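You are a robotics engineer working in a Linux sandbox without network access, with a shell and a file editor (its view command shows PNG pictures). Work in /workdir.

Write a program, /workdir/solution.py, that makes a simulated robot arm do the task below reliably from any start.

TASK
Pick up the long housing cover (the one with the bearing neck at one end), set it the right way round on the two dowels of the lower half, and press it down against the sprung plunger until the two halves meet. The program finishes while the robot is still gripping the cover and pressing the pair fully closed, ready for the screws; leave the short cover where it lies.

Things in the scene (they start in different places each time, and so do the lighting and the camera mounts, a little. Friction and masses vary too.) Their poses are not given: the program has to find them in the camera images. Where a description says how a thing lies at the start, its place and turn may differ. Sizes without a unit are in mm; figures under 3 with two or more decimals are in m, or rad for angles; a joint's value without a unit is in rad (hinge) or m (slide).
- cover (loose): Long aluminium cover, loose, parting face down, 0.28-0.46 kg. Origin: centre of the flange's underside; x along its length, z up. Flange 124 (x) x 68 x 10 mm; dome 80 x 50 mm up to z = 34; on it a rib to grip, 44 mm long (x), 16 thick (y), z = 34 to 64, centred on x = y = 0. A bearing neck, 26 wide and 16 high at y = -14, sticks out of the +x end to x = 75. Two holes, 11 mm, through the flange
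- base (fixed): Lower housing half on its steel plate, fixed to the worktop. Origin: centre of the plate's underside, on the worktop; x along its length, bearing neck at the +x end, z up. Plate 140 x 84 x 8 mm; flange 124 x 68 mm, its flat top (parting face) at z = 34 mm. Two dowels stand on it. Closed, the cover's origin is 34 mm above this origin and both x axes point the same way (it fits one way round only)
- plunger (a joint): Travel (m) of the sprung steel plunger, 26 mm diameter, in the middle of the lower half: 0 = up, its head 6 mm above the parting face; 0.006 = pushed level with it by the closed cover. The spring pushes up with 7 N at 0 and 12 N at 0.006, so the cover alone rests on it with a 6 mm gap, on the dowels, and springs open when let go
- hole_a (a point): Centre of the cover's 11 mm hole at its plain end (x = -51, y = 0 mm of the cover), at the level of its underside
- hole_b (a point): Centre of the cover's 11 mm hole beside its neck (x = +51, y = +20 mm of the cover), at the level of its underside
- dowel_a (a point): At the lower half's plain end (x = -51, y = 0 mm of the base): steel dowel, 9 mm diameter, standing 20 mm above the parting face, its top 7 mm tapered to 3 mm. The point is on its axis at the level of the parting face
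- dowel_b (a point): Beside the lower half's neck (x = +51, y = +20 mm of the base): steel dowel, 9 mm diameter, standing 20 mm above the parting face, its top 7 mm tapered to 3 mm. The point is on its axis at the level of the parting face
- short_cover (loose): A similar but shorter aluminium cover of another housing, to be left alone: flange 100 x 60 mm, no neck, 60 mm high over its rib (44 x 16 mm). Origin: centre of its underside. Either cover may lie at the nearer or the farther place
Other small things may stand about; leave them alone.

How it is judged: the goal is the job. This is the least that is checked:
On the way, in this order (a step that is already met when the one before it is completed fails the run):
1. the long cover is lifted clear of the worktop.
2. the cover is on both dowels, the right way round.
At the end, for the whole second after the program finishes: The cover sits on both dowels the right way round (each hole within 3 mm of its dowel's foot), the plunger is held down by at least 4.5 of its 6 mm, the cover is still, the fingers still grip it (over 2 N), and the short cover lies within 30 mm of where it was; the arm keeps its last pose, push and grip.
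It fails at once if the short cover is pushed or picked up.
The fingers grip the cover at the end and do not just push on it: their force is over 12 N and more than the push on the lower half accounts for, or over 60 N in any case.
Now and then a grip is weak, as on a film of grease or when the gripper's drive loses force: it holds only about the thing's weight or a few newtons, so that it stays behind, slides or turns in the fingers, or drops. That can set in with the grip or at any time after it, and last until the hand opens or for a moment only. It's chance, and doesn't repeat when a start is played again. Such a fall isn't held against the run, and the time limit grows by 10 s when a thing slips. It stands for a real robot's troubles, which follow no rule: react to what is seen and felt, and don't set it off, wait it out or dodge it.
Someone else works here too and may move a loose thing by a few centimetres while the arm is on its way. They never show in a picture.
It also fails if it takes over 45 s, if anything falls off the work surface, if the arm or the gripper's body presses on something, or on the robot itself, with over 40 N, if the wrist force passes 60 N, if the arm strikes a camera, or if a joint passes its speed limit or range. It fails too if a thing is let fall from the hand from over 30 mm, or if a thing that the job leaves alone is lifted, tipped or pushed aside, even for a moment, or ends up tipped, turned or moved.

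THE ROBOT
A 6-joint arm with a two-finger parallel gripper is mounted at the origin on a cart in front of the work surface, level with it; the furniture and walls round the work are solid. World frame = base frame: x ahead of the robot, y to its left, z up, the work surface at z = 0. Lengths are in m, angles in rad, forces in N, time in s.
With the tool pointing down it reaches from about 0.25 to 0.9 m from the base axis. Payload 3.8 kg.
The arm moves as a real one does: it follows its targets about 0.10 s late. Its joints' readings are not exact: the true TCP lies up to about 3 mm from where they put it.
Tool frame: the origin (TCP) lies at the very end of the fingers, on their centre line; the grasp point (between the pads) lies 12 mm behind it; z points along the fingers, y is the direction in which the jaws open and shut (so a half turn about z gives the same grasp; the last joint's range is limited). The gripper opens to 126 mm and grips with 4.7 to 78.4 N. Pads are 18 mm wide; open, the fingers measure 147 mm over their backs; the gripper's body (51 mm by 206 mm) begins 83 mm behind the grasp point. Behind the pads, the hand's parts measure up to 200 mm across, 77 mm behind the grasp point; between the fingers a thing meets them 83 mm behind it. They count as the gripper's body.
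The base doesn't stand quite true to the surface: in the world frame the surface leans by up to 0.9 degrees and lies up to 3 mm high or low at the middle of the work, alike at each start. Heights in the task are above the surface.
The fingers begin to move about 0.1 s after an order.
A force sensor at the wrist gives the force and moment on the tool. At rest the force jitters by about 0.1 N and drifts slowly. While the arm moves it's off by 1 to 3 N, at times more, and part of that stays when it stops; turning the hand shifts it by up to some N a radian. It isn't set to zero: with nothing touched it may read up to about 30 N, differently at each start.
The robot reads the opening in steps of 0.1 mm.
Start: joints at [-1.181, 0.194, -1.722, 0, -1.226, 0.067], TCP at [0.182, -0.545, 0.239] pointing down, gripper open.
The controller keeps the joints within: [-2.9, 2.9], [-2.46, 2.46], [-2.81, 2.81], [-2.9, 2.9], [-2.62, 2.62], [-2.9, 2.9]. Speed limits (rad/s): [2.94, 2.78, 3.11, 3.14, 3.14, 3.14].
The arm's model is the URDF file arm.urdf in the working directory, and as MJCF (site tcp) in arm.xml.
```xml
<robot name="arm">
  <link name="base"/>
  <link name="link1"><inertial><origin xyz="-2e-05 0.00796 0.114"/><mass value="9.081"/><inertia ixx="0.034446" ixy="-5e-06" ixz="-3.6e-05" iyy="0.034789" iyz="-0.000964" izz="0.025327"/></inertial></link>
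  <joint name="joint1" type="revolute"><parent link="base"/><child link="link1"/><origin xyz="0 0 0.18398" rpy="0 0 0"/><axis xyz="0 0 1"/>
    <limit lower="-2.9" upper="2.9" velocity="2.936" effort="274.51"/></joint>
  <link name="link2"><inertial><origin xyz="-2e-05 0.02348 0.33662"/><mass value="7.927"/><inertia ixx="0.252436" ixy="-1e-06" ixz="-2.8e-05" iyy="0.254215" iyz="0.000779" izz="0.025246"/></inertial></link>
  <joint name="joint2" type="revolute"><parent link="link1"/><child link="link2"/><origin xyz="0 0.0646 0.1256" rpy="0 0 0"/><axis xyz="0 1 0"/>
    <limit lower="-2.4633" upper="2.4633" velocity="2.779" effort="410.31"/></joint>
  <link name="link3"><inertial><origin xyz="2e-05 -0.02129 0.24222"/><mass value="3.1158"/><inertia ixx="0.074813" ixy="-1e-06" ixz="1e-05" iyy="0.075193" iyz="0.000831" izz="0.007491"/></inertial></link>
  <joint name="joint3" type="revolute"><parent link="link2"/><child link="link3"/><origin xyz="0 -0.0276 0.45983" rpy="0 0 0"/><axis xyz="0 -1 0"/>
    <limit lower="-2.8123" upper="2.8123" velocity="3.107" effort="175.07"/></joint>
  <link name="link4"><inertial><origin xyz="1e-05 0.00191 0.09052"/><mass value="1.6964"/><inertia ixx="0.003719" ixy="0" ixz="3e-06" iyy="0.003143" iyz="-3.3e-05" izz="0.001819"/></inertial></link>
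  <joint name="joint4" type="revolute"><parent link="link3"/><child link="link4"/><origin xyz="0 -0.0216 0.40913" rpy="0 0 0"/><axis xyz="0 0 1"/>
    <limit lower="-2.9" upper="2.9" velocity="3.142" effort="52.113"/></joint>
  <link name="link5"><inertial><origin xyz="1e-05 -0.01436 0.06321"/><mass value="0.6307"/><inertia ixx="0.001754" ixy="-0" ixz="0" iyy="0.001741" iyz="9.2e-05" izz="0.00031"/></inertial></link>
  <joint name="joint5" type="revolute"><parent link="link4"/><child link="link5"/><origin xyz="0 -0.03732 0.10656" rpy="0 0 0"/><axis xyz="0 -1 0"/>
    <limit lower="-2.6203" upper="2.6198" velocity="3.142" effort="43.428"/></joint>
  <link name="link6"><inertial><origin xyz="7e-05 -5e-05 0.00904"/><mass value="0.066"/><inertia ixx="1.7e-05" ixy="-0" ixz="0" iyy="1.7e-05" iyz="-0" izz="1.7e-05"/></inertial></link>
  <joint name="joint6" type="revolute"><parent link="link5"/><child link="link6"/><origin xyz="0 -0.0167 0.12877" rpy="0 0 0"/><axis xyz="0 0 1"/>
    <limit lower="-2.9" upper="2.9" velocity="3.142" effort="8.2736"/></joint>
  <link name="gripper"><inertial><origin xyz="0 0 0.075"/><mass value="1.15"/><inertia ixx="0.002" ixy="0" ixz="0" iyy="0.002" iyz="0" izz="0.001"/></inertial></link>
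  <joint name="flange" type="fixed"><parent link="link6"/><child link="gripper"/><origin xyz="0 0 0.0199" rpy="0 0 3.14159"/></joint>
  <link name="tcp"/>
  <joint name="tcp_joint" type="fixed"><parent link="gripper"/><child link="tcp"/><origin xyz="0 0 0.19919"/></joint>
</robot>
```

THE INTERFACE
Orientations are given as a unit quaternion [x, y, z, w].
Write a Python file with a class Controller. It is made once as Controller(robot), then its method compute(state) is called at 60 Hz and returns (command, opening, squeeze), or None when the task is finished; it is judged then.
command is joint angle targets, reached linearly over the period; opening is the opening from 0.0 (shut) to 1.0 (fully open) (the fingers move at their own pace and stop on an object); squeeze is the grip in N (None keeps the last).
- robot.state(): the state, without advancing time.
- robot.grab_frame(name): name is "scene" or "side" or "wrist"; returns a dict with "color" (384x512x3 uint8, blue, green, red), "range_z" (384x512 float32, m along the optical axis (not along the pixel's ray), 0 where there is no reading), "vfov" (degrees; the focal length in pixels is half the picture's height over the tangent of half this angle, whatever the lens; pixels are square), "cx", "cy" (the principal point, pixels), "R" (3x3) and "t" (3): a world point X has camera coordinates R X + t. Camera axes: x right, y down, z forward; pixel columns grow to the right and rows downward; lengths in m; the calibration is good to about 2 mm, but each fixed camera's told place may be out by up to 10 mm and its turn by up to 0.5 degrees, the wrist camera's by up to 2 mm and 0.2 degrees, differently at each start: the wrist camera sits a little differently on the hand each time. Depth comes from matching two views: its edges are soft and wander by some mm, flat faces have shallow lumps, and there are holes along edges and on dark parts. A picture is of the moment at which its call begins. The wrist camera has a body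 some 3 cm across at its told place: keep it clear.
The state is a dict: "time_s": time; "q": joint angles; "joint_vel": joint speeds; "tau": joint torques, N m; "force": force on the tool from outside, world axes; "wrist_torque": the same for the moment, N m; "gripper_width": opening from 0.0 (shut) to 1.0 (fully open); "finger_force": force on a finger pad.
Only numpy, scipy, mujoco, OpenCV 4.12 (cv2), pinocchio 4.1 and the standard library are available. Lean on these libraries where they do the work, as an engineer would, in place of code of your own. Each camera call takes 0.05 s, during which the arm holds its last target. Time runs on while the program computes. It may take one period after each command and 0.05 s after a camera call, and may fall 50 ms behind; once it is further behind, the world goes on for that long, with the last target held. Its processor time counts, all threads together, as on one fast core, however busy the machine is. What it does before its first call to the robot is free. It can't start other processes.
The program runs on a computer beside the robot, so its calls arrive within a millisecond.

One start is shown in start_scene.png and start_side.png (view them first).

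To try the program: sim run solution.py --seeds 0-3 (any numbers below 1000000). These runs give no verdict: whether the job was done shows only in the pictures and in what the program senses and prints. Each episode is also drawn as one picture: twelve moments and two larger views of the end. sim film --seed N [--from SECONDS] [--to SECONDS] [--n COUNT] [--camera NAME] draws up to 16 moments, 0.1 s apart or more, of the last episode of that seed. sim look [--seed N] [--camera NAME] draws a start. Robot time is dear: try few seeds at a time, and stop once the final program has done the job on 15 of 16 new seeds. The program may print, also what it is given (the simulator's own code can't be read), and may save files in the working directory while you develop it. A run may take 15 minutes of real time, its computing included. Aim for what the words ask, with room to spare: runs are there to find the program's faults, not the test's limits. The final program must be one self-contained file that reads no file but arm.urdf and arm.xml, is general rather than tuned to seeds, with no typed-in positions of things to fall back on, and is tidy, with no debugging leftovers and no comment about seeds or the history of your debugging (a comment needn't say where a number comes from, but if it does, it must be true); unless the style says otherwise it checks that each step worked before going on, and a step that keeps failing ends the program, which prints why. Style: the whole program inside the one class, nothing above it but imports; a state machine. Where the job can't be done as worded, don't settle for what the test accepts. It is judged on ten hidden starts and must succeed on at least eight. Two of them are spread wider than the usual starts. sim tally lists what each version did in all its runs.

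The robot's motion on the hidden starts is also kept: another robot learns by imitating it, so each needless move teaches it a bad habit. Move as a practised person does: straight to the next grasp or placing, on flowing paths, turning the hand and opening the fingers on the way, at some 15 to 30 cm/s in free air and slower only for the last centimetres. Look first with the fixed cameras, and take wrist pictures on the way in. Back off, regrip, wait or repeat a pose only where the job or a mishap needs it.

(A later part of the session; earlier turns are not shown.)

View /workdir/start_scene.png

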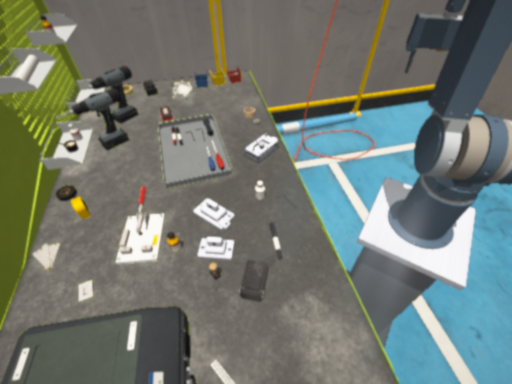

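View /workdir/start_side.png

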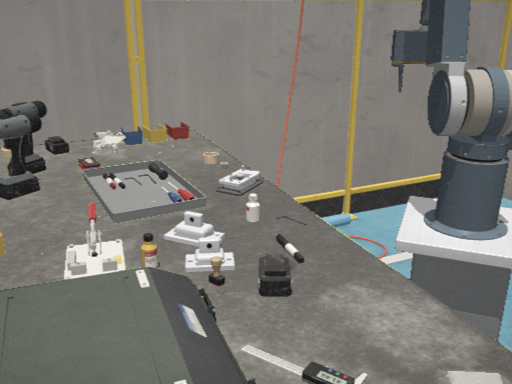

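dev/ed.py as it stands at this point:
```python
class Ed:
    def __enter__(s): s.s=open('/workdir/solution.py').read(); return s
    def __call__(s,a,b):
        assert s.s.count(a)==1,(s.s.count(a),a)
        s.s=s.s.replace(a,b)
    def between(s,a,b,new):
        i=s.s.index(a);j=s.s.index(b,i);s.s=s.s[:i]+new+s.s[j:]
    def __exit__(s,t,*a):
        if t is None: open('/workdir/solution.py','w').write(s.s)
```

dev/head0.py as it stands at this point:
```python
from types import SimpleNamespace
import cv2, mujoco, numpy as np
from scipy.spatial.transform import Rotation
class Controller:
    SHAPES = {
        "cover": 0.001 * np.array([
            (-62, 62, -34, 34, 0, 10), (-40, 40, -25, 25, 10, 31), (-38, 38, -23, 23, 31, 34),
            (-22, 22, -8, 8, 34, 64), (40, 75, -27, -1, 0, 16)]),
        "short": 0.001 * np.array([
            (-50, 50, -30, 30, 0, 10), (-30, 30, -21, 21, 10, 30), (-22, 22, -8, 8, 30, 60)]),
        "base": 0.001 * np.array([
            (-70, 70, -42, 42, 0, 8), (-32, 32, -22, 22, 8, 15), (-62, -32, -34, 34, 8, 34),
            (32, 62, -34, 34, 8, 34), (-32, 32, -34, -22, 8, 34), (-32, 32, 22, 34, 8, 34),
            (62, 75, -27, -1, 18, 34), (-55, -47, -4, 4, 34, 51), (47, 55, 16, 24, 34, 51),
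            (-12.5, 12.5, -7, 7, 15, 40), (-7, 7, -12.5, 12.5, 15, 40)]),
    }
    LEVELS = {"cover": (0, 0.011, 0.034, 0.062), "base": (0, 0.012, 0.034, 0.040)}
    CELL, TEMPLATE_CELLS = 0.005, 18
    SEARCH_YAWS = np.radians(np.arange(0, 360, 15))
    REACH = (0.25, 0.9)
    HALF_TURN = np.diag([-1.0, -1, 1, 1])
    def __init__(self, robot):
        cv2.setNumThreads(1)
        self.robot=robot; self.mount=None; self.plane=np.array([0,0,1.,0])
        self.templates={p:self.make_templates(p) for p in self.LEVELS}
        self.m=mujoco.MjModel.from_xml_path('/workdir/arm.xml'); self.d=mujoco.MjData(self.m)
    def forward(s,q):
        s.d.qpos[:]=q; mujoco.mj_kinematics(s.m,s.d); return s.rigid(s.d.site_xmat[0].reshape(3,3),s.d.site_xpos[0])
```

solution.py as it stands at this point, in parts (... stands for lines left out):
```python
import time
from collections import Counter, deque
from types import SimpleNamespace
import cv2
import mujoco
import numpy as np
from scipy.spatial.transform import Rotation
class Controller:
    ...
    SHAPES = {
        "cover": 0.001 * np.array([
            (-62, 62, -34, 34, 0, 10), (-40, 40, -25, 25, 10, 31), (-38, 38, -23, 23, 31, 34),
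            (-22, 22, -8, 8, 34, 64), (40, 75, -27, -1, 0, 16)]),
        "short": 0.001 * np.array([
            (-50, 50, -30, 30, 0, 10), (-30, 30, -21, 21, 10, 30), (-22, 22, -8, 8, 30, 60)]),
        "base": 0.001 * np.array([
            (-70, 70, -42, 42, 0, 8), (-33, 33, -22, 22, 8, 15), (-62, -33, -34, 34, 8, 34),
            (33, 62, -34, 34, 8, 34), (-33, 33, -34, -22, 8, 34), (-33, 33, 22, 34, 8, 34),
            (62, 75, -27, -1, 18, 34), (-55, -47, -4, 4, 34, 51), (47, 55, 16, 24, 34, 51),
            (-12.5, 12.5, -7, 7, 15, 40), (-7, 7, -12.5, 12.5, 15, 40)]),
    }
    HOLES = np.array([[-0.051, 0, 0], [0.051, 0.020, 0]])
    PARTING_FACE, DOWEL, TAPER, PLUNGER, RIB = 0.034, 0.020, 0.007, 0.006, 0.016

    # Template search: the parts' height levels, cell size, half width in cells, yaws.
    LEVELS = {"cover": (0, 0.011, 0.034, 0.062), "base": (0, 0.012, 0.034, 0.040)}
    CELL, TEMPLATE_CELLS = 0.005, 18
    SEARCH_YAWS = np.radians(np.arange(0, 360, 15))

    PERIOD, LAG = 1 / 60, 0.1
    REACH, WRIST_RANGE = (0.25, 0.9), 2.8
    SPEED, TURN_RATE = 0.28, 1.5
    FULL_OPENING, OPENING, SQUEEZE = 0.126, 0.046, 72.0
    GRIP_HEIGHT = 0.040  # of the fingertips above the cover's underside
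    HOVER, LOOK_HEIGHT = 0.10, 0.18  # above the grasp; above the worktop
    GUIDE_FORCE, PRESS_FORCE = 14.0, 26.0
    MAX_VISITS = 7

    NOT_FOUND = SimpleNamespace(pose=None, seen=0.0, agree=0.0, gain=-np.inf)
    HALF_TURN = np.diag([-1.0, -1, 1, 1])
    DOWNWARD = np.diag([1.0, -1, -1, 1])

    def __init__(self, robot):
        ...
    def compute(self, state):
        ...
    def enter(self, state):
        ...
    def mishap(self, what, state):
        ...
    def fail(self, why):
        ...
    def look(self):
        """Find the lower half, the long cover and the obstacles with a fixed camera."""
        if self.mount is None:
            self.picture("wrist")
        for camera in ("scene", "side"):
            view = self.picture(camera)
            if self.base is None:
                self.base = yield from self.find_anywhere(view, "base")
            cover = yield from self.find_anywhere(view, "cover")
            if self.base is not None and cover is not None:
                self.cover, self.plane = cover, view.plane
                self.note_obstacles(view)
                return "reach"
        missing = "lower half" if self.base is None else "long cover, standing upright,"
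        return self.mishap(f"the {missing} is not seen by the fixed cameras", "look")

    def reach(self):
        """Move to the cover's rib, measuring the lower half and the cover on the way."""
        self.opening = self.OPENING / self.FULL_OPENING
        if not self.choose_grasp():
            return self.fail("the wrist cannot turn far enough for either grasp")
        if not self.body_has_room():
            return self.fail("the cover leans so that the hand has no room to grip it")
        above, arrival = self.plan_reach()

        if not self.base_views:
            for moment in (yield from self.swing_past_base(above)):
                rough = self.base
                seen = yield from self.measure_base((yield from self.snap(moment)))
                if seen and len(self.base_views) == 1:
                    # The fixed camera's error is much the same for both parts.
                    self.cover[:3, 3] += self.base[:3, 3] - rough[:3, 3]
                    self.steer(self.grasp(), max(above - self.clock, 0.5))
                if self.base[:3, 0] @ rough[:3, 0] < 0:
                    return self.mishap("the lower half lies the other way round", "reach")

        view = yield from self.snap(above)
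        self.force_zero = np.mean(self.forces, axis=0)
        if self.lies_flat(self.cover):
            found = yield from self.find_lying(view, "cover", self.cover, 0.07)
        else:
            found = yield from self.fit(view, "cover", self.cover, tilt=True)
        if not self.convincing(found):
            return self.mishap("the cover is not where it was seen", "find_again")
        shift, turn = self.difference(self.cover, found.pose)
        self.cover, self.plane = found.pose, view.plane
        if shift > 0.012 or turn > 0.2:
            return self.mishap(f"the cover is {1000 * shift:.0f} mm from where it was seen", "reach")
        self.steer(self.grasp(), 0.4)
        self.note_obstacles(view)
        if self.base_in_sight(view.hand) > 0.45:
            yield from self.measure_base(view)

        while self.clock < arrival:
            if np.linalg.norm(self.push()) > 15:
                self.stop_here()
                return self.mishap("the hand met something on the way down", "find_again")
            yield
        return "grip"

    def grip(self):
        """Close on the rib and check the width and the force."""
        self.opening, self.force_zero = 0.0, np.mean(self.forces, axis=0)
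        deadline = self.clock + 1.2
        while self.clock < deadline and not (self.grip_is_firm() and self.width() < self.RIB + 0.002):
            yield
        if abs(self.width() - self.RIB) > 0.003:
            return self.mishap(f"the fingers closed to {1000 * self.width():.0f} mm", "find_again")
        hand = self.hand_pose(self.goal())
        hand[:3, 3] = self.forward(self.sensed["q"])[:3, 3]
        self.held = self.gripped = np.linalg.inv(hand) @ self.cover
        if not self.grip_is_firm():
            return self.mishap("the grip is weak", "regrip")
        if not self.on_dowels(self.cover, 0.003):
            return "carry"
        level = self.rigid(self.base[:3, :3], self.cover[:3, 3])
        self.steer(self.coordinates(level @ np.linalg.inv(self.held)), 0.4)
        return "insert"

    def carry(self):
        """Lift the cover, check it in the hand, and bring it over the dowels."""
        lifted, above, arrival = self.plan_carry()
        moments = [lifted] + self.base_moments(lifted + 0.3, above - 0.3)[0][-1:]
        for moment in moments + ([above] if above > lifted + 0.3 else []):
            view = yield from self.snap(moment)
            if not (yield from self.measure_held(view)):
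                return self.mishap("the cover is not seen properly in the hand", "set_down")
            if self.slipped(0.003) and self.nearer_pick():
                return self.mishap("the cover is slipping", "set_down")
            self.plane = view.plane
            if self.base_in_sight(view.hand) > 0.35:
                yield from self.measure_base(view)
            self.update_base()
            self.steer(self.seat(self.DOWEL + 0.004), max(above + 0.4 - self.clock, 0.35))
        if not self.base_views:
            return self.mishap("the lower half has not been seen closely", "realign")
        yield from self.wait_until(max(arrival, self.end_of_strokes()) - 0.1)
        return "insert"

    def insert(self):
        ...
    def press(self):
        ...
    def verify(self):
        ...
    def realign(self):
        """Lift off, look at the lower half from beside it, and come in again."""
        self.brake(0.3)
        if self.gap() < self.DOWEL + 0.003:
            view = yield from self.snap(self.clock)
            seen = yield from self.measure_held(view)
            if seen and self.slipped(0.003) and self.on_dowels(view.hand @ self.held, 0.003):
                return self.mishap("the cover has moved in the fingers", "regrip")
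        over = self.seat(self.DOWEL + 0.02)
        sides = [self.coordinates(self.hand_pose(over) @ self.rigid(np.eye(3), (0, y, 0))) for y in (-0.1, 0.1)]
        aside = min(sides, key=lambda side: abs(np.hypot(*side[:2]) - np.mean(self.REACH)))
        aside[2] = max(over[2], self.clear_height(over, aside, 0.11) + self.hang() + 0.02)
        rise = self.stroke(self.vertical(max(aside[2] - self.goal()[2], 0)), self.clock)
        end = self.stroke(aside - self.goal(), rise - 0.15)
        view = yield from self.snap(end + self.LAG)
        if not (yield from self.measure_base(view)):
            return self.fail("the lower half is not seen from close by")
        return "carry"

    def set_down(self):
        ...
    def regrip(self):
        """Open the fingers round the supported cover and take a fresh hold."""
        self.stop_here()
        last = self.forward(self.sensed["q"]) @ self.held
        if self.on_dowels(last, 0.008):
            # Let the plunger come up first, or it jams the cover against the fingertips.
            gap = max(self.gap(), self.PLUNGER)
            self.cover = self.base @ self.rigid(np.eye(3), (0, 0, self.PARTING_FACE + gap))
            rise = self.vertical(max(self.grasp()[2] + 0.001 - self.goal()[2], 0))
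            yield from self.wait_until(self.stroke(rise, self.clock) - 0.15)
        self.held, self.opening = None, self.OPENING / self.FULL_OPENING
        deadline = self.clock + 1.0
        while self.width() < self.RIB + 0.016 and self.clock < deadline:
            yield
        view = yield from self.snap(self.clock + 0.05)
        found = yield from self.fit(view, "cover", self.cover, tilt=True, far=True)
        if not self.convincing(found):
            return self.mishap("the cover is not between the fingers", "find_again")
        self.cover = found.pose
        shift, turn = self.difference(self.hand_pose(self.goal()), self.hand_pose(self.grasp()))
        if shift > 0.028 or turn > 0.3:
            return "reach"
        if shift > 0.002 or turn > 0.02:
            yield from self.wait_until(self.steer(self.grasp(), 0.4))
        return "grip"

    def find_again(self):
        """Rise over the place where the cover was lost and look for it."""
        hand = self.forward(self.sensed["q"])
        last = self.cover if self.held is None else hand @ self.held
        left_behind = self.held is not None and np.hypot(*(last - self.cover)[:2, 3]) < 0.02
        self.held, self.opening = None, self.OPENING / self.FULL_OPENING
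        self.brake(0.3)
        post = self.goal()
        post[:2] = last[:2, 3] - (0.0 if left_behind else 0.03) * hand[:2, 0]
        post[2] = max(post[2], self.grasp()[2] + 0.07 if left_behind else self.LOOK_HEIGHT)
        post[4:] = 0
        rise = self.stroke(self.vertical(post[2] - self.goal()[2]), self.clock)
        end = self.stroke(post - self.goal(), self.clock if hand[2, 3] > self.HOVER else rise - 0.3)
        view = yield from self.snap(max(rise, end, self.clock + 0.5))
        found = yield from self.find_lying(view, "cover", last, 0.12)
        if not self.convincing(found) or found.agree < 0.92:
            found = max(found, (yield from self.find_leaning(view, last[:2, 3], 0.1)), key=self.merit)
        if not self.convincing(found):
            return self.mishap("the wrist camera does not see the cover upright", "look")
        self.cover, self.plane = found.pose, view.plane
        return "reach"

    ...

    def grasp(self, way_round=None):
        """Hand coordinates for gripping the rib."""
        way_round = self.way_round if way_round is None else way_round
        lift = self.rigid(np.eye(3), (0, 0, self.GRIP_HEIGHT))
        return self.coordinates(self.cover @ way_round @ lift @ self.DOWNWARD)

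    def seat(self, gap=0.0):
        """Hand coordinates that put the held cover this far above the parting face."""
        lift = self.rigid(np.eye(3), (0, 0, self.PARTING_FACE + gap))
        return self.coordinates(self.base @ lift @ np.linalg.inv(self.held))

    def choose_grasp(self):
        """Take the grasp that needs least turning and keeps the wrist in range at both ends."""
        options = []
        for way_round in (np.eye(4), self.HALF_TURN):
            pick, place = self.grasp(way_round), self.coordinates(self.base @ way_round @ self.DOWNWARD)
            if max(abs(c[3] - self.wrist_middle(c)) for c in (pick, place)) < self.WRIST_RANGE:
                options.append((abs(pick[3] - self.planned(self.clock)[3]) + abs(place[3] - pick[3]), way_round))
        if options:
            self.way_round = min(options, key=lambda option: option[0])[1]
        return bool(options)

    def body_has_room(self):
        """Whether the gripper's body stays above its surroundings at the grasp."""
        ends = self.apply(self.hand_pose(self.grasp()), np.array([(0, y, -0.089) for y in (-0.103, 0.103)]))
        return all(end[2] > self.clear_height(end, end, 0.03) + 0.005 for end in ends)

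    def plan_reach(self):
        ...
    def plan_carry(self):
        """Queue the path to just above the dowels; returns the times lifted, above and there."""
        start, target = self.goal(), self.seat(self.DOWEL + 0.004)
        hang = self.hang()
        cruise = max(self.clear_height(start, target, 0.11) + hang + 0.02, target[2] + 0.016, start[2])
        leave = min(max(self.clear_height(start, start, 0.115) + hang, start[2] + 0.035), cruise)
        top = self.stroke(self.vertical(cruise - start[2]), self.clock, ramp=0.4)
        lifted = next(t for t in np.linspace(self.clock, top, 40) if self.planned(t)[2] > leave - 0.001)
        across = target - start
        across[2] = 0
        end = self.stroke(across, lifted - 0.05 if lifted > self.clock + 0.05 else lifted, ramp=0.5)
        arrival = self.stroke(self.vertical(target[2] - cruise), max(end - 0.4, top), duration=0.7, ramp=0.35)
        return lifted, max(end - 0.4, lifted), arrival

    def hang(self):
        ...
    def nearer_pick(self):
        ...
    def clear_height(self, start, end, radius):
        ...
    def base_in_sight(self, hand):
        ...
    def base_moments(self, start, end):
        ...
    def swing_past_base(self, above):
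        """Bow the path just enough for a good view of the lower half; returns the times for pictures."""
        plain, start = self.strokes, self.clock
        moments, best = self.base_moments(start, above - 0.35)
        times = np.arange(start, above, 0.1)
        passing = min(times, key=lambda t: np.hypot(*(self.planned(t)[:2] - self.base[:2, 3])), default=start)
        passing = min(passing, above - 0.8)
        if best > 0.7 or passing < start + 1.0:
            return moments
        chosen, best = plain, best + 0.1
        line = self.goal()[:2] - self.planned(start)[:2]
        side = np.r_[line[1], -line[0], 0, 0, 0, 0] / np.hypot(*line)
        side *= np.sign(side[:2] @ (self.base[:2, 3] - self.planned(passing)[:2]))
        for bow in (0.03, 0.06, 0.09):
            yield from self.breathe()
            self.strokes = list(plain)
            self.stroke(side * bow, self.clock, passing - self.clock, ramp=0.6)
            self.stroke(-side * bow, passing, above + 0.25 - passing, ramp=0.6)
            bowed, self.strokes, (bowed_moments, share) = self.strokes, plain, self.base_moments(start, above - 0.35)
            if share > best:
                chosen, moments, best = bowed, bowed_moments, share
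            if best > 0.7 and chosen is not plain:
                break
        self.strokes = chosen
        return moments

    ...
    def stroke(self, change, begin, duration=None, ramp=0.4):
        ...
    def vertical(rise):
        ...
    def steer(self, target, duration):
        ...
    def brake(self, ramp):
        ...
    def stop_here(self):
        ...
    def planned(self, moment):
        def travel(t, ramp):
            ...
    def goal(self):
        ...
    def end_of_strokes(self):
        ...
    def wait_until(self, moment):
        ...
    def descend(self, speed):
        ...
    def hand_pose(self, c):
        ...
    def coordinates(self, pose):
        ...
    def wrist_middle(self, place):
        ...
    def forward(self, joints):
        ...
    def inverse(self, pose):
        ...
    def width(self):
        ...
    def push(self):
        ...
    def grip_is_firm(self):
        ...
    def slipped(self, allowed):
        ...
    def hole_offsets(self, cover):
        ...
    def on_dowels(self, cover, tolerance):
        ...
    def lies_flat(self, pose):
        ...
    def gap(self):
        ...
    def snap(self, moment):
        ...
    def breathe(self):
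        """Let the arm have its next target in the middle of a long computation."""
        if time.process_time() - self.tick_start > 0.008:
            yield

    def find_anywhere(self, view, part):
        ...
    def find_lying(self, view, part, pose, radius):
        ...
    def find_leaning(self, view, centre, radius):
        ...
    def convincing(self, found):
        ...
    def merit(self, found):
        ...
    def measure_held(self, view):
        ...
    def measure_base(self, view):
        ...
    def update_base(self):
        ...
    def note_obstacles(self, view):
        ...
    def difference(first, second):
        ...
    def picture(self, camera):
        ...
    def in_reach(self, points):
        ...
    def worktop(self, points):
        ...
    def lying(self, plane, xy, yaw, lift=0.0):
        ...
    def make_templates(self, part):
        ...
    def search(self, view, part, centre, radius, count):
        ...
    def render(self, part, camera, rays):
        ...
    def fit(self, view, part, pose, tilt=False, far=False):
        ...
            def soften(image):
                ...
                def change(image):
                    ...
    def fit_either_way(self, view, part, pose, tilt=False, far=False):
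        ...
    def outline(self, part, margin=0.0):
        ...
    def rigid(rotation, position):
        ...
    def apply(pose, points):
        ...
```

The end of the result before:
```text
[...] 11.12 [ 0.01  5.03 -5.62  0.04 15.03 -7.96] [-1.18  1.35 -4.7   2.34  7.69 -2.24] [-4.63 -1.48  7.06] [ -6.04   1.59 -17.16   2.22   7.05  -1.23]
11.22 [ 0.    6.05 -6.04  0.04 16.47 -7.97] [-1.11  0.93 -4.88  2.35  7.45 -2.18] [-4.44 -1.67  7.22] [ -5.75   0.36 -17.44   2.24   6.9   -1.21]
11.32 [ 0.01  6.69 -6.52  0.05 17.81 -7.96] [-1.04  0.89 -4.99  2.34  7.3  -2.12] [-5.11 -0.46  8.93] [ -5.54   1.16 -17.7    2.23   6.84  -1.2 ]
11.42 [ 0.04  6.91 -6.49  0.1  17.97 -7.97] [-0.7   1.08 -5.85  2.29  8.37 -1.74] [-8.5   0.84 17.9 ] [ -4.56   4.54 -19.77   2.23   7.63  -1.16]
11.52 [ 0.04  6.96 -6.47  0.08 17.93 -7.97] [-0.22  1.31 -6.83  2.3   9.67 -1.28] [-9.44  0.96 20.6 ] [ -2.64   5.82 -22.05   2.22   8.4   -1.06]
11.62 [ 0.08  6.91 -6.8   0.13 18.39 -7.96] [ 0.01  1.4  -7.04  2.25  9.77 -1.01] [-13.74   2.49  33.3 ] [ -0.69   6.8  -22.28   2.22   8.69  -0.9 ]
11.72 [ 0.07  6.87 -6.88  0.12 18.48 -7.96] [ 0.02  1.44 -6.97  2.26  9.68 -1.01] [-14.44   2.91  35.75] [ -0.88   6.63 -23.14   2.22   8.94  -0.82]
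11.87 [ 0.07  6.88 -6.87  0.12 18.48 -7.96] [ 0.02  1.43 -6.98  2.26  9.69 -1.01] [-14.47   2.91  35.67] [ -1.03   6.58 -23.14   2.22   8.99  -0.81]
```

```bash
cd /workdir/dev; python - <<'E'
from ed import Ed
with Ed() as rep:
    rep("if not self.body_has_room():","if not self.lies_flat(self.cover) and not self.body_has_room():")
    rep("deadline = self.clock + 1.2","deadline = self.clock + 0.8")
    rep("self.tick_start > 0.008","self.tick_start > 0.010")
    rep('''            self.steer(self.seat(self.DOWEL + 0.004), max(above + 0.4 - self.clock, 0.35))
''','''            target = self.seat(self.GATE)
            shift, turn = self.difference(self.hand_pose(self.goal()), self.hand_pose(target))
            if shift > 0.025 or turn > 0.2:
                return self.mishap("the way to the dowels has changed", "carry")
            self.steer(target, max(above + 0.4 - self.clock, 0.35))
''')
    rep('''        lifted, above, arrival = self.plan_carry()
''','''        if not self.wrist_can_reach(self.seat()):
            return self.mishap("the wrist cannot turn far enough with this grasp", "set_down")
        lifted, above, arrival = self.plan_carry()
''')
    rep('''        start, target = self.goal(), self.seat(self.DOWEL + 0.004)
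''','''        self.brake(0.3)
        start, target = self.goal(), self.seat(self.GATE)
''')
    rep("if max(abs(c[3] - self.wrist_middle(c)) for c in (pick, place)) < self.WRIST_RANGE:","if self.wrist_can_reach(pick, spare=0.1) and self.wrist_can_reach(place, spare=0.1):")
    rep('''    def body_has_room''','''    def wrist_can_reach(self, target, spare=0.02):
        return abs(target[3] - self.wrist_middle(target)) < self.model.jnt_range[5, 1] - spare

    def body_has_room''')
    rep("REACH, WRIST_RANGE = (0.25, 0.9), 2.8","REACH = (0.25, 0.9)")
    rep("    GUIDE_FORCE, PRESS","    GATE = DOWEL + 0.004  # the gap at which the carry hands over to the slow descent\n    GUIDE_FORCE, PRESS")
    rep("if shift > 0.028 or turn > 0.3:","if shift > 0.028 or turn > 0.3 or not self.wrist_can_reach(self.place(self.way_round)):")
    rep("self.grasp(way_round), self.coordinates(self.base @ way_round @ self.DOWNWARD)","self.grasp(way_round), self.place(way_round)")
    rep('''    def seat(self''','''    def place(self, way_round):
        """Hand coordinates over the lower half for one of the two grasps; only the yaw is exact."""
        return self.coordinates(self.base @ way_round @ self.DOWNWARD)

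    def seat(self''')
    rep('''            bowed, self.strokes, (bowed_moments, share) = self.strokes, plain, self.base_moments(start, above - 0.35)
            if share > best:
                chosen, moments, best = bowed, bowed_moments, share
''','''            bowed_moments, share = self.base_moments(start, above - 0.35)
            if share > best:
                chosen, moments, best = self.strokes, bowed_moments, share
            self.strokes = plain
''')
    rep('''        return self.mishap(f"the {missing} is not seen by the fixed cameras", "look")
''','''        why = f"the {missing} is not seen by the fixed cameras"
        return self.mishap(why, "look") if self.visits["look"] < 3 else self.fail(why)
''')
    rep("end = self.stroke(across, lifted - 0.05 if lifted > self.clock + 0.05 else lifted, ramp=0.5)","end = self.stroke(across, max(lifted - 0.05, self.clock), ramp=0.5)")
E
cat /workdir/solution.py; awk 'length>120' /workdir/solution.py
```

```text
import time
from collections import Counter, deque
from types import SimpleNamespace

import cv2
import mujoco
import numpy as np
from scipy.spatial.transform import Rotation


class Controller:
    """Sets the long cover on the lower half's dowels and holds it pressed shut.

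    A state machine:  look -> reach -> grip -> carry -> insert -> press -> verify -> done.
    Mishaps lead to set_down, regrip, find_again or realign, which rejoin that chain.
    Each state is a generator that yields once per period and returns the next state's name.

    Poses are 4x4 matrices. The hand is commanded in coordinates (x, y, z, yaw, two tilts)
    as a sum of overlapping smooth strokes, so that moves and corrections flow together.
    """

    # Parts as boxes (x0, x1, y0, y1, z0, z1) in their own frames.
    SHAPES = {
        "cover": 0.001 * np.array([
            (-62, 62, -34, 34, 0, 10), (-40, 40, -25, 25, 10, 31), (-38, 38, -23, 23, 31, 34),
            (-22, 22, -8, 8, 34, 64), (40, 75, -27, -1, 0, 16)]),
        "short": 0.001 * np.array([
            (-50, 50, -30, 30, 0, 10), (-30, 30, -21, 21, 10, 30), (-22, 22, -8, 8, 30, 60)]),
        "base": 0.001 * np.array([
            (-70, 70, -42, 42, 0, 8), (-33, 33, -22, 22, 8, 15), (-62, -33, -34, 34, 8, 34),
            (33, 62, -34, 34, 8, 34), (-33, 33, -34, -22, 8, 34), (-33, 33, 22, 34, 8, 34),
            (62, 75, -27, -1, 18, 34), (-55, -47, -4, 4, 34, 51), (47, 55, 16, 24, 34, 51),
            (-12.5, 12.5, -7, 7, 15, 40), (-7, 7, -12.5, 12.5, 15, 40)]),
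    }
    HOLES = np.array([[-0.051, 0, 0], [0.051, 0.020, 0]])
    PARTING_FACE, DOWEL, TAPER, PLUNGER, RIB = 0.034, 0.020, 0.007, 0.006, 0.016

    # Template search: the parts' height levels, cell size, half width in cells, yaws.
    LEVELS = {"cover": (0, 0.011, 0.034, 0.062), "base": (0, 0.012, 0.034, 0.040)}
    CELL, TEMPLATE_CELLS = 0.005, 18
    SEARCH_YAWS = np.radians(np.arange(0, 360, 15))

    PERIOD, LAG = 1 / 60, 0.1
    REACH = (0.25, 0.9)
    SPEED, TURN_RATE = 0.28, 1.5
    FULL_OPENING, OPENING, SQUEEZE = 0.126, 0.046, 72.0
    GRIP_HEIGHT = 0.040  # of the fingertips above the cover's underside
    HOVER, LOOK_HEIGHT = 0.10, 0.18  # above the grasp; above the worktop
    GATE = DOWEL + 0.004  # the gap at which the carry hands over to the slow descent
    GUIDE_FORCE, PRESS_FORCE = 14.0, 26.0
    MAX_VISITS = 7

    NOT_FOUND = SimpleNamespace(pose=None, seen=0.0, agree=0.0, gain=-np.inf)
    HALF_TURN = np.diag([-1.0, -1, 1, 1])
    DOWNWARD = np.diag([1.0, -1, -1, 1])

    def __init__(self, robot):
        cv2.setNumThreads(1)
        self.robot = robot
        self.model = mujoco.MjModel.from_xml_path("arm.xml")
        self.data = mujoco.MjData(self.model)
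        self.templates = {part: self.make_templates(part) for part in self.LEVELS}

        self.sensed = self.joints = self.origin = None
        self.forces = deque(maxlen=8)
        self.force_zero = np.zeros(3)
        self.clock, self.lead, self.tick_start = 0.0, 0.0, 0.0
        self.strokes = []
        self.opening = 1.0

        self.mount = self.wrist_lens = None  # wrist camera in the hand frame, and its matrix
        self.plane = np.array([0.0, 0, 1, 0])
        self.obstacles = np.empty((0, 3))  # x, y, height above the worktop
        self.cover = self.base = None  # in the world
        self.held = self.gripped = None  # the cover in the hand: latest, and when gripped
        self.base_views = []  # (hand pose, base pose, share seen) for each wrist sighting
        self.rib_offset = None  # where the wrist camera sees the jaws' centre, across them
        self.way_round = np.eye(4)  # which of the two equal grasps is used

        self.visits = Counter()
        self.state = self.activity = None
        self.enter("look")

    # ----------------------------------------------------------- state machine

    def compute(self, state):
        self.tick_start = time.process_time()
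        if self.sensed is None:
            self.joints = np.array(state["q"], float)
            self.origin = self.coordinates(self.forward(self.joints))
        else:
            self.clock += min(state["time_s"] - self.sensed["time_s"], 5 * self.PERIOD)
        self.sensed = state
        self.forces.append(np.array(state["force"]))

        if self.held is not None and self.width() < self.RIB / 2:
            self.enter(self.mishap("the cover has left the fingers", "find_again"))
        elif self.state == "carry" and not self.grip_is_firm() and self.nearer_pick():
            self.enter(self.mishap("the grip has weakened", "set_down"))
        while self.state not in ("done", "failed"):
            try:
                next(self.activity)
            except StopIteration as end:
                self.enter(end.value)
                continue
            self.joints = self.inverse(self.hand_pose(self.planned(self.clock + self.lead)))
            return self.joints, self.opening, self.SQUEEZE
        return None

    def enter(self, state):
        self.visits[state] += 1
        if self.visits[state] > self.MAX_VISITS:
            state = self.fail(f"step '{state}' was tried {self.MAX_VISITS} times without finishing the job")
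        self.state, self.lead = state, 0.0
        if state not in ("done", "failed"):
            self.activity = getattr(self, state)()

    def mishap(self, what, state):
        print(f"{self.sensed['time_s']:.1f} s, {self.state}: {what}; going to {state}")
        return state

    def fail(self, why):
        print(f"Giving up in {self.state}: {why}")
        return "failed"

    # ------------------------------------------------------------------ states

    def look(self):
        """Find the lower half, the long cover and the obstacles with a fixed camera."""
        if self.mount is None:
            self.picture("wrist")
        for camera in ("scene", "side"):
            view = self.picture(camera)
            if self.base is None:
                self.base = yield from self.find_anywhere(view, "base")
            cover = yield from self.find_anywhere(view, "cover")
            if self.base is not None and cover is not None:
                self.cover, self.plane = cover, view.plane
                self.note_obstacles(view)
                return "reach"
        missing = "lower half" if self.base is None else "long cover, standing upright,"
        why = f"the {missing} is not seen by the fixed cameras"
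        return self.mishap(why, "look") if self.visits["look"] < 3 else self.fail(why)

    def reach(self):
        """Move to the cover's rib, measuring the lower half and the cover on the way."""
        self.opening = self.OPENING / self.FULL_OPENING
        if not self.choose_grasp():
            return self.fail("the wrist cannot turn far enough for either grasp")
        if not self.lies_flat(self.cover) and not self.body_has_room():
            return self.fail("the cover leans so that the hand has no room to grip it")
        above, arrival = self.plan_reach()

        if not self.base_views:
            for moment in (yield from self.swing_past_base(above)):
                rough = self.base
                seen = yield from self.measure_base((yield from self.snap(moment)))
                if seen and len(self.base_views) == 1:
                    # The fixed camera's error is much the same for both parts.
                    self.cover[:3, 3] += self.base[:3, 3] - rough[:3, 3]
                    self.steer(self.grasp(), max(above - self.clock, 0.5))
                if self.base[:3, 0] @ rough[:3, 0] < 0:
                    return self.mishap("the lower half lies the other way round", "reach")

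        view = yield from self.snap(above)
        self.force_zero = np.mean(self.forces, axis=0)
        if self.lies_flat(self.cover):
            found = yield from self.find_lying(view, "cover", self.cover, 0.07)
        else:
            found = yield from self.fit(view, "cover", self.cover, tilt=True)
        if not self.convincing(found):
            return self.mishap("the cover is not where it was seen", "find_again")
        shift, turn = self.difference(self.cover, found.pose)
        self.cover, self.plane = found.pose, view.plane
        if shift > 0.012 or turn > 0.2:
            return self.mishap(f"the cover is {1000 * shift:.0f} mm from where it was seen", "reach")
        self.steer(self.grasp(), 0.4)
        self.note_obstacles(view)
        if self.base_in_sight(view.hand) > 0.45:
            yield from self.measure_base(view)

        while self.clock < arrival:
            if np.linalg.norm(self.push()) > 15:
                self.stop_here()
                return self.mishap("the hand met something on the way down", "find_again")
            yield
        return "grip"

    def grip(self):
        """Close on the rib and check the width and the force."""
        self.opening, self.force_zero = 0.0, np.mean(self.forces, axis=0)
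        deadline = self.clock + 0.8
        while self.clock < deadline and not (self.grip_is_firm() and self.width() < self.RIB + 0.002):
            yield
        if abs(self.width() - self.RIB) > 0.003:
            return self.mishap(f"the fingers closed to {1000 * self.width():.0f} mm", "find_again")
        hand = self.hand_pose(self.goal())
        hand[:3, 3] = self.forward(self.sensed["q"])[:3, 3]
        self.held = self.gripped = np.linalg.inv(hand) @ self.cover
        if not self.grip_is_firm():
            return self.mishap("the grip is weak", "regrip")
        if not self.on_dowels(self.cover, 0.003):
            return "carry"
        level = self.rigid(self.base[:3, :3], self.cover[:3, 3])
        self.steer(self.coordinates(level @ np.linalg.inv(self.held)), 0.4)
        return "insert"

    def carry(self):
        """Lift the cover, check it in the hand, and bring it over the dowels."""
        if not self.wrist_can_reach(self.seat()):
            return self.mishap("the wrist cannot turn far enough with this grasp", "set_down")
        lifted, above, arrival = self.plan_carry()
        moments = [lifted] + self.base_moments(lifted + 0.3, above - 0.3)[0][-1:]
        for moment in moments + ([above] if above > lifted + 0.3 else []):
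            view = yield from self.snap(moment)
            if not (yield from self.measure_held(view)):
                return self.mishap("the cover is not seen properly in the hand", "set_down")
            if self.slipped(0.003) and self.nearer_pick():
                return self.mishap("the cover is slipping", "set_down")
            self.plane = view.plane
            if self.base_in_sight(view.hand) > 0.35:
                yield from self.measure_base(view)
            self.update_base()
            target = self.seat(self.GATE)
            shift, turn = self.difference(self.hand_pose(self.goal()), self.hand_pose(target))
            if shift > 0.025 or turn > 0.2:
                return self.mishap("the way to the dowels has changed", "carry")
            self.steer(target, max(above + 0.4 - self.clock, 0.35))
        if not self.base_views:
            return self.mishap("the lower half has not been seen closely", "realign")
        yield from self.wait_until(max(arrival, self.end_of_strokes()) - 0.1)
        return "insert"

    def insert(self):
        """Lower the cover on to the dowels, giving way sideways to their tapers."""
        lowest, since = self.gap(), self.clock
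        while self.gap() > self.DOWEL - self.TAPER - 0.005:
            if self.gap() > self.DOWEL + 0.0015 and self.push()[2] < 5:
                self.force_zero = np.mean(self.forces, axis=0)
            self.descend(0.018 * np.clip(1.5 * (1 - self.push()[2] / self.GUIDE_FORCE), -1, 1))
            if self.gap() < lowest - 0.0005:
                lowest, since = self.gap(), self.clock
            elif self.clock > since + 0.8:
                return self.mishap(f"stuck with a gap of {1000 * self.gap():.0f} mm", "realign")
            yield
        return "press"

    def press(self):
        """Push the plunger down until the force builds up against the parting face."""
        deadline, steady = self.clock + 5.0, 0
        while steady < 10:
            steady = steady + 1 if self.push()[2] > self.PRESS_FORCE else 0
            if not steady:
                self.descend(min(np.interp(self.gap(), (0.001, 0.005), (0.005, 0.018)),
                                 np.interp(self.push()[2], (self.GUIDE_FORCE, self.PRESS_FORCE), (0.018, 0.003))))
            if not self.grip_is_firm() or self.gap() < -0.004 or self.clock > deadline:
                return self.mishap("the grip does not carry the push", "regrip")
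            yield
        return "verify"

    def verify(self):
        """Check by eye and by feel that the halves are shut and the grip holds."""
        view = yield from self.snap(self.clock)
        seen = yield from self.measure_held(view)
        if not seen or self.slipped(0.003) or not self.grip_is_firm():
            return self.mishap("the grip has not held", "regrip")
        cover = view.hand @ self.held
        gap = np.mean(self.apply(cover, self.HOLES) @ view.plane[:3]) + view.plane[3] - self.PARTING_FACE
        if not self.on_dowels(cover, 0.005) or gap > 0.0012:
            return self.mishap(f"the halves are {1000 * gap:.1f} mm apart", "realign")
        if self.push()[2] < self.PRESS_FORCE - 4:
            return self.mishap("the push has faded", "press")
        print(f"Closed: gap {1000 * gap:.1f} mm, push {self.push()[2]:.0f} N, "
              f"grip {self.sensed['finger_force']:.0f} N")
        return "done"

    def realign(self):
        """Lift off, look at the lower half from beside it, and come in again."""
        self.brake(0.3)
        if self.gap() < self.DOWEL + 0.003:
            view = yield from self.snap(self.clock)
            seen = yield from self.measure_held(view)
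            if seen and self.slipped(0.003) and self.on_dowels(view.hand @ self.held, 0.003):
                return self.mishap("the cover has moved in the fingers", "regrip")
        over = self.seat(self.DOWEL + 0.02)
        sides = [self.coordinates(self.hand_pose(over) @ self.rigid(np.eye(3), (0, y, 0))) for y in (-0.1, 0.1)]
        aside = min(sides, key=lambda side: abs(np.hypot(*side[:2]) - np.mean(self.REACH)))
        aside[2] = max(over[2], self.clear_height(over, aside, 0.11) + self.hang() + 0.02)
        rise = self.stroke(self.vertical(max(aside[2] - self.goal()[2], 0)), self.clock)
        end = self.stroke(aside - self.goal(), rise - 0.15)
        view = yield from self.snap(end + self.LAG)
        if not (yield from self.measure_base(view)):
            return self.fail("the lower half is not seen from close by")
        return "carry"

    def set_down(self):
        """Put a slipping cover back where it was picked up."""
        self.brake(0.25)
        back = self.coordinates(self.cover @ np.linalg.inv(self.gripped))
        back[2] += max(self.held[2, 3] - self.gripped[2, 3], 0.0)
        across = back - self.goal()
< truncated lines 302-740 >
...ase_views:
            return
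        rows, values = [np.c_[np.zeros((2, 2)), np.eye(2)] / 0.0015], [np.zeros(2)]
        for hand, pose, seen in self.base_views:
            rows.append(np.c_[np.eye(2), hand[:2, :2]] * seen / 0.0005)
            values.append(pose[:2, 3] * seen / 0.0005)
        if self.rib_offset is not None:
            rows.append([[0, 0, 0, 1 / 0.0006]])
            values.append([self.rib_offset / 0.0006])
        place, offset = np.linalg.lstsq(np.vstack(rows), np.concatenate(values), rcond=None)[0].reshape(2, 2)
        latest = self.base_views[-1][1]
        heading = sum(pose[:2, 0] * seen ** 2 for _, pose, seen in self.base_views)
        hand = latest @ self.way_round @ self.DOWNWARD
        self.base = self.lying(self.plane, place + hand[:2, :2] @ offset, np.arctan2(heading[1], heading[0]))

    def note_obstacles(self, view):
        """Remember what stands on the worktop, apart from the cover."""
        step = 1 if view.hand is None else 3
        points, height = view.points[::step, ::step], view.height[::step, ::step]
        ceiling = self.forward(self.sensed["q"])[2, 3] - 0.03
        use = view.valid[::step, ::step] & self.in_reach(points) & (height > 0.015) & (height < ceiling)
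        points, height = points[use], height[use]
        other = np.any(np.abs(self.apply(np.linalg.inv(self.cover), points)[:, :2]) > (0.08, 0.045), axis=1)
        self.obstacles = np.r_[self.obstacles, np.c_[points[other, :2], height[other]]]

    @staticmethod
    def difference(first, second):
        """The distance and the angle between two poses."""
        turn = Rotation.from_matrix(first[:3, :3].T @ second[:3, :3]).magnitude()
        return np.linalg.norm(second[:3, 3] - first[:3, 3]), turn

    # ------------------------------------------------------------------ vision

    def picture(self, camera):
        """Grab a frame and add its rays, world points, worktop plane and usable pixels."""
        frame = self.robot.grab_frame(camera)
        depth = frame["range_z"]
        rows, cols = depth.shape
        focal = rows / 2 / np.tan(np.radians(frame["vfov"]) / 2)
        lens = np.array([[focal, 0, frame["cx"]], [0, focal, frame["cy"]], [0, 0, 1]])
        pose = np.linalg.inv(self.rigid(frame["R"], frame["t"]))
        rays = np.ones((rows, cols, 3), np.float32)
        rays[..., 0] = (np.arange(cols) - frame["cx"]) / focal
        rays[..., 1] = (np.arange(rows)[:, None] - frame["cy"]) / focal
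        local = rays * depth[..., None]
        view = SimpleNamespace(depth=depth, lens=lens, pose=pose, rays=rays, valid=depth > 0,
                               points=cv2.transform(local, pose[:3]), hand=None, shade=None)
        if camera == "wrist":
            if self.mount is None:
                self.mount = np.linalg.inv(self.forward(self.sensed["q"])) @ pose
                self.wrist_lens = lens
            view.hand = pose @ np.linalg.inv(self.mount)
            _, across, along = cv2.split(cv2.transform(local, self.mount[:3]))
            own = view.valid & ((along < -0.04) | ((along < -0.002) & (np.abs(across) > 0.011)))
            view.valid &= cv2.dilate(own.astype(np.uint8), np.ones((9, 9), np.uint8)) == 0
        view.plane = self.worktop(view.points[::6, ::6][view.valid[::6, ::6]])
        view.height = cv2.transform(view.points, view.plane[None])
        if camera != "wrist":
            # Brightness scaled from 0 for the worktop to 1 for bare aluminium.
            grey = frame["color"].min(axis=2).astype(np.float32)
            near = view.valid & self.in_reach(view.points)
            dark = np.median(grey[near & (np.abs(view.height) < 0.005)])
            light = np.percentile(grey[near & (view.height > 0.005) & (view.height < 0.07)], 95)
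            view.shade = np.clip((grey - dark) / max(0.85 * (light - dark), 20.0), 0, 1).astype(np.float32)
        return view

    def in_reach(self, points):
        radius = np.hypot(points[..., 0], points[..., 1])
        return (radius > self.REACH[0]) & (radius < self.REACH[1])

    def worktop(self, points):
        """The worktop as (n, d): n.X + d is the height of X above it."""
        points = points[self.in_reach(points) & (np.abs(points[:, 2]) < 0.03)].astype(float)
        if len(points) < 200:
            return self.plane
        design = np.c_[points[:, :2], np.ones(len(points))]
        slope = np.array([0, 0, np.median(points[:, 2])])
        for band in (0.012, 0.006, 0.004, 0.003, 0.002):
            on = np.abs(design @ slope - points[:, 2]) < band
            slope = np.linalg.lstsq(design[on], points[on, 2], rcond=None)[0]
        return np.array([-slope[0], -slope[1], 1, -slope[2]]) / np.linalg.norm([*slope[:2], 1])

    def lying(self, plane, xy, yaw, lift=0.0):
        """The pose of a part that lies level with the worktop."""
        z = (lift - plane[3] - plane[:2] @ xy) / plane[2]
        turn = Rotation.from_rotvec([-plane[1], plane[0], 0]) * Rotation.from_rotvec([0, 0, yaw])
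        return self.rigid(turn.as_matrix(), [*xy, z])

    def make_templates(self, part):
        """Top views of a part at every search yaw, one channel per height level."""
        boxes, levels = self.SHAPES[part], np.array(self.LEVELS[part])
        axis = np.arange(-self.TEMPLATE_CELLS, self.TEMPLATE_CELLS + 1) * self.CELL
        u, v = np.meshgrid(axis, axis, indexing="ij")
        templates = []
        for yaw in self.SEARCH_YAWS:
            x, y = np.cos(yaw) * u + np.sin(yaw) * v, np.cos(yaw) * v - np.sin(yaw) * u
            top = np.zeros_like(x)
            for x0, x1, y0, y1, _, z1 in boxes:
                top = np.maximum(top, z1 * ((x >= x0) & (x <= x1) & (y >= y0) & (y <= y1)))
            layers = np.eye(len(levels))[np.abs(top[..., None] - levels).argmin(axis=2)]
            layers[..., 0] *= 0.4 * cv2.dilate((top > 0).astype(np.uint8), np.ones((5, 5), np.uint8))
            templates.append((layers / (top > 0).sum()).astype(np.float32))
        return templates

    def search(self, view, part, centre, radius, count):
        """Rough poses of a part near centre, from matching top views against a height map."""
        half = int(radius / self.CELL) + self.TEMPLATE_CELLS
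        size, step = 2 * half + 1, 1 if view.hand is None else 2
        points, height = view.points[::step, ::step], view.height[::step, ::step]
        cells = np.rint((points[..., :2] - centre) / self.CELL).astype(int) + half
        use = view.valid[::step, ::step] & (height > -0.02) & np.all((cells >= 0) & (cells < size), axis=2)
        index = cells[use] @ (size, 1)
        top = np.full(size * size, -1.0, np.float32)
        np.maximum.at(top, index, np.maximum(height[use], 0))
        tolerance = np.array([0.006, 0.007, 0.009, 0.012])
        votes = np.clip(1 - np.abs(top[:, None] - self.LEVELS[part]) / tolerance, -1, 1)
        if view.shade is not None:
            shade = np.zeros(size * size, np.float32)
            np.maximum.at(shade, index, view.shade[use])
            votes += (2 * shade[:, None] - 1) * (-1, 1, 1, 1)
        votes = (votes * (top[:, None] >= 0)).reshape(size, size, -1).astype(np.float32)
        scores, poses = [], []
        for template in self.templates[part]:
            scores.append(cv2.matchTemplate(votes, template, cv2.TM_CCORR))
            yield from self.breathe()
        scores = np.array(scores)
        for _ in range(count):
            k, i, j = np.unravel_index(scores.argmax(), scores.shape)
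            xy = centre + (np.array([i, j]) - half + self.TEMPLATE_CELLS) * self.CELL
            poses.append(self.lying(view.plane, xy, self.SEARCH_YAWS[k]))
            scores[:, max(i - 10, 0):i + 11, max(j - 10, 0):j + 11] = -np.inf
        return poses

    def render(self, part, camera, rays):
        """Depth (inf if missed) and rough brightness of a part; camera is in the part's frame."""
        boxes = self.SHAPES[part]
        inverse = 1 / (cv2.transform(rays, camera[:3, :3]).reshape(-1, 3).T.copy() + np.float32(1e-9))
        enter, leave = np.float32(0), np.float32(np.inf)
        for axis in range(3):
            low, high = (boxes[:, 2 * axis:2 * axis + 2] - camera[axis, 3]).T.astype(np.float32)
            low, high = low[:, None] * inverse[axis], high[:, None] * inverse[axis]
            enter, leave = np.maximum(enter, np.minimum(low, high)), np.minimum(leave, np.maximum(low, high))
        enter[enter > leave] = np.inf
        depth = enter.min(axis=0)
        shade = np.where((high == depth).any(axis=0), 1, 0.5) * np.isfinite(depth)
        if part == "base":
            shade[enter[0] == depth] = 0  # the steel plate is dark
        return depth.reshape(rays.shape[:2]), shade.reshape(rays.shape[:2]).astype(np.float32)

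    def fit(self, view, part, pose, tilt=False, far=False):
        """Refine a pose by comparing the rendered part with the picture, coarse to fine.

        Returns the pose, the share of the part in sight, the share of that which agrees
        with the picture, and how much better it explains the picture than a bare worktop.
        """
        to_camera = np.linalg.inv(view.pose)
        bounds = self.outline(part, 0.03 if far else 0.015)
        corners = self.apply(to_camera @ pose, bounds) @ view.lens.T
        pixels = corners[:, :2] / corners[:, 2:]
        low = np.maximum(pixels.min(axis=0), 0).astype(int)
        high = np.minimum(pixels.max(axis=0), view.depth.shape[::-1]).astype(int)
        if corners[:, 2].min() <= 0 or (high - low).min() < 24:
            return self.NOT_FOUND
        window = np.s_[low[1]:high[1], low[0]:high[0]]
        valid = view.valid[window] & (view.height[window] > -0.02)
        if valid.sum() < 200:
            return self.NOT_FOUND
        valid = valid.astype(np.float32)
        plane = (view.plane @ view.pose).astype(np.float32)
        bare = -plane[3] / (view.rays[window] @ plane[:3])
        relief = (view.depth[window] - bare) * valid
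        free = [0, 1, 2, 3, 4, 5] if tilt else [0, 1, 2, 5]
        if view.hand is None:
            passes, noise = [(1, 2.5, 4), (1, 1.5, 4)], 0.003
        else:
            passes, noise = [(4, 5.0, 14 if far else 4), (2, 2.5, 3), (1, 1.4, 2)], 0.001
        for step, blur, rounds in passes:
            def soften(image):
                return cv2.GaussianBlur(image, (0, 0), np.sqrt(max(blur ** 2 - 1.4 ** 2, 0.1)))[::step, ::step]
            support = soften(valid)
            usable = support > 0.75
            measured = soften(relief) / np.maximum(support, 0.1)
            rays, ground = view.rays[window][::step, ::step].copy(), bare[::step, ::step]
            floor = noise * step
            for _ in range(rounds):
                yield from self.breathe()
                local = to_camera @ pose
                depth, shade = self.render(part, np.linalg.inv(local), rays)
                hit = np.isfinite(depth)
                model, cover, shade = (cv2.GaussianBlur(image, (0, 0), blur / step) for image in
                                       (np.where(hit, depth - ground, 0), hit.astype(np.float32), shade))
                use = usable & (cover > 0.02)
                if use.sum() < 30:
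                    return self.NOT_FOUND
                # Motion of each surface point for a unit of each pose parameter, and its image flow.
                ray, z = rays[use], (ground + model)[use, None]
                arm = ray * z - local[:3, 3]
                axes = local[:3, :3].T
                motion = np.stack([np.broadcast_to(axes[k], arm.shape) if k < 3 else np.cross(axes[k - 3], arm)
                                   for k in free], axis=1)
                flow = (motion[..., :2] - ray[:, None, :2] * motion[..., 2:]) * (view.lens[0, 0] / step / z[..., None])

                def change(image):
                    down, right = (g[use, None] for g in np.gradient(image))
                    return -right * flow[..., 0] - down * flow[..., 1]
                jacobian = change(model) + cover[use, None] * (motion[..., 2] + change(ground))
                # Depth edges wander by a pixel or two, so steep places count for less.
                steepness = np.hypot(*np.gradient(model))
                if view.hand is not None and step == 1:
                    steepness = cv2.dilate(steepness, np.ones((5, 5), np.uint8))
                sigma = np.hypot(floor, 1.2 * steepness[use])
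                error = (measured - model)[use] / sigma
                unexplained = measured[use] / floor
                jacobian /= sigma[:, None]
                agree = np.mean(np.abs(error) < 2.5)
                if view.shade is not None:
                    bright = soften(view.shade[window])[use]
                    jacobian = np.r_[jacobian, change(shade) / 0.15]
                    error = np.r_[error, (bright - shade[use]) / 0.15]
                    unexplained = np.r_[unexplained, bright / 0.15]
                weighted = jacobian / (1 + (error[:, None] / 2) ** 2)
                normal = np.einsum("ni,nj->ij", weighted, jacobian)
                update = np.zeros(6)
                update[free] = np.linalg.solve(normal + np.diag([1e4] * 3 + [1e2] * (len(free) - 3)),
                                               np.einsum("ni,n->i", weighted, error))
                pose = pose @ self.rigid(Rotation.from_rotvec(update[3:]).as_matrix(), update[:3])
        whole = np.prod(pixels.max(axis=0) - pixels.min(axis=0))
        seen = (usable & hit).sum() / max(hit.sum(), 1) * min(1.0, 1.2 * np.prod(high - low) / whole)
        gain = np.sum(np.minimum(unexplained ** 2, 9) - np.minimum(error ** 2, 9)) * (step * z.mean() / view.lens[0, 0]) ** 2
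        return SimpleNamespace(pose=pose, seen=seen, agree=agree, gain=gain)

    def fit_either_way(self, view, part, pose, tilt=False, far=False):
        """Fit a part both ways round and keep the better."""
        first = yield from self.fit(view, part, pose, tilt, far)
        if first.pose is None:
            return first
        second = yield from self.fit(view, part, first.pose @ self.HALF_TURN, tilt)
        return max(first, second, key=self.merit)

    def outline(self, part, margin=0.0):
        """The corners of a part's bounding box."""
        boxes = self.SHAPES[part]
        low, high = boxes[:, 0::2].min(axis=0), boxes[:, 1::2].max(axis=0)
        return np.array([[x, y, z] for x in (low[0] - margin, high[0] + margin)
                         for y in (low[1] - margin, high[1] + margin) for z in (low[2], high[2])])

    @staticmethod
    def rigid(rotation, position):
        pose = np.eye(4)
        pose[:3, :3], pose[:3, 3] = rotation, position
        return pose

    @staticmethod
    def apply(pose, points):
        return points @ pose[:3, :3].T + pose[:3, 3]
            return 0.0 if t <= 0 else t - ramp / 2 if t >= ramp else t / 2 - ramp / (2 * np.pi) * np.sin(np.pi * t / ramp)
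        gain = np.sum(np.minimum(unexplained ** 2, 9) - np.minimum(error ** 2, 9)) * (step * z.mean() / view.lens[0, 0]) ** 2
```

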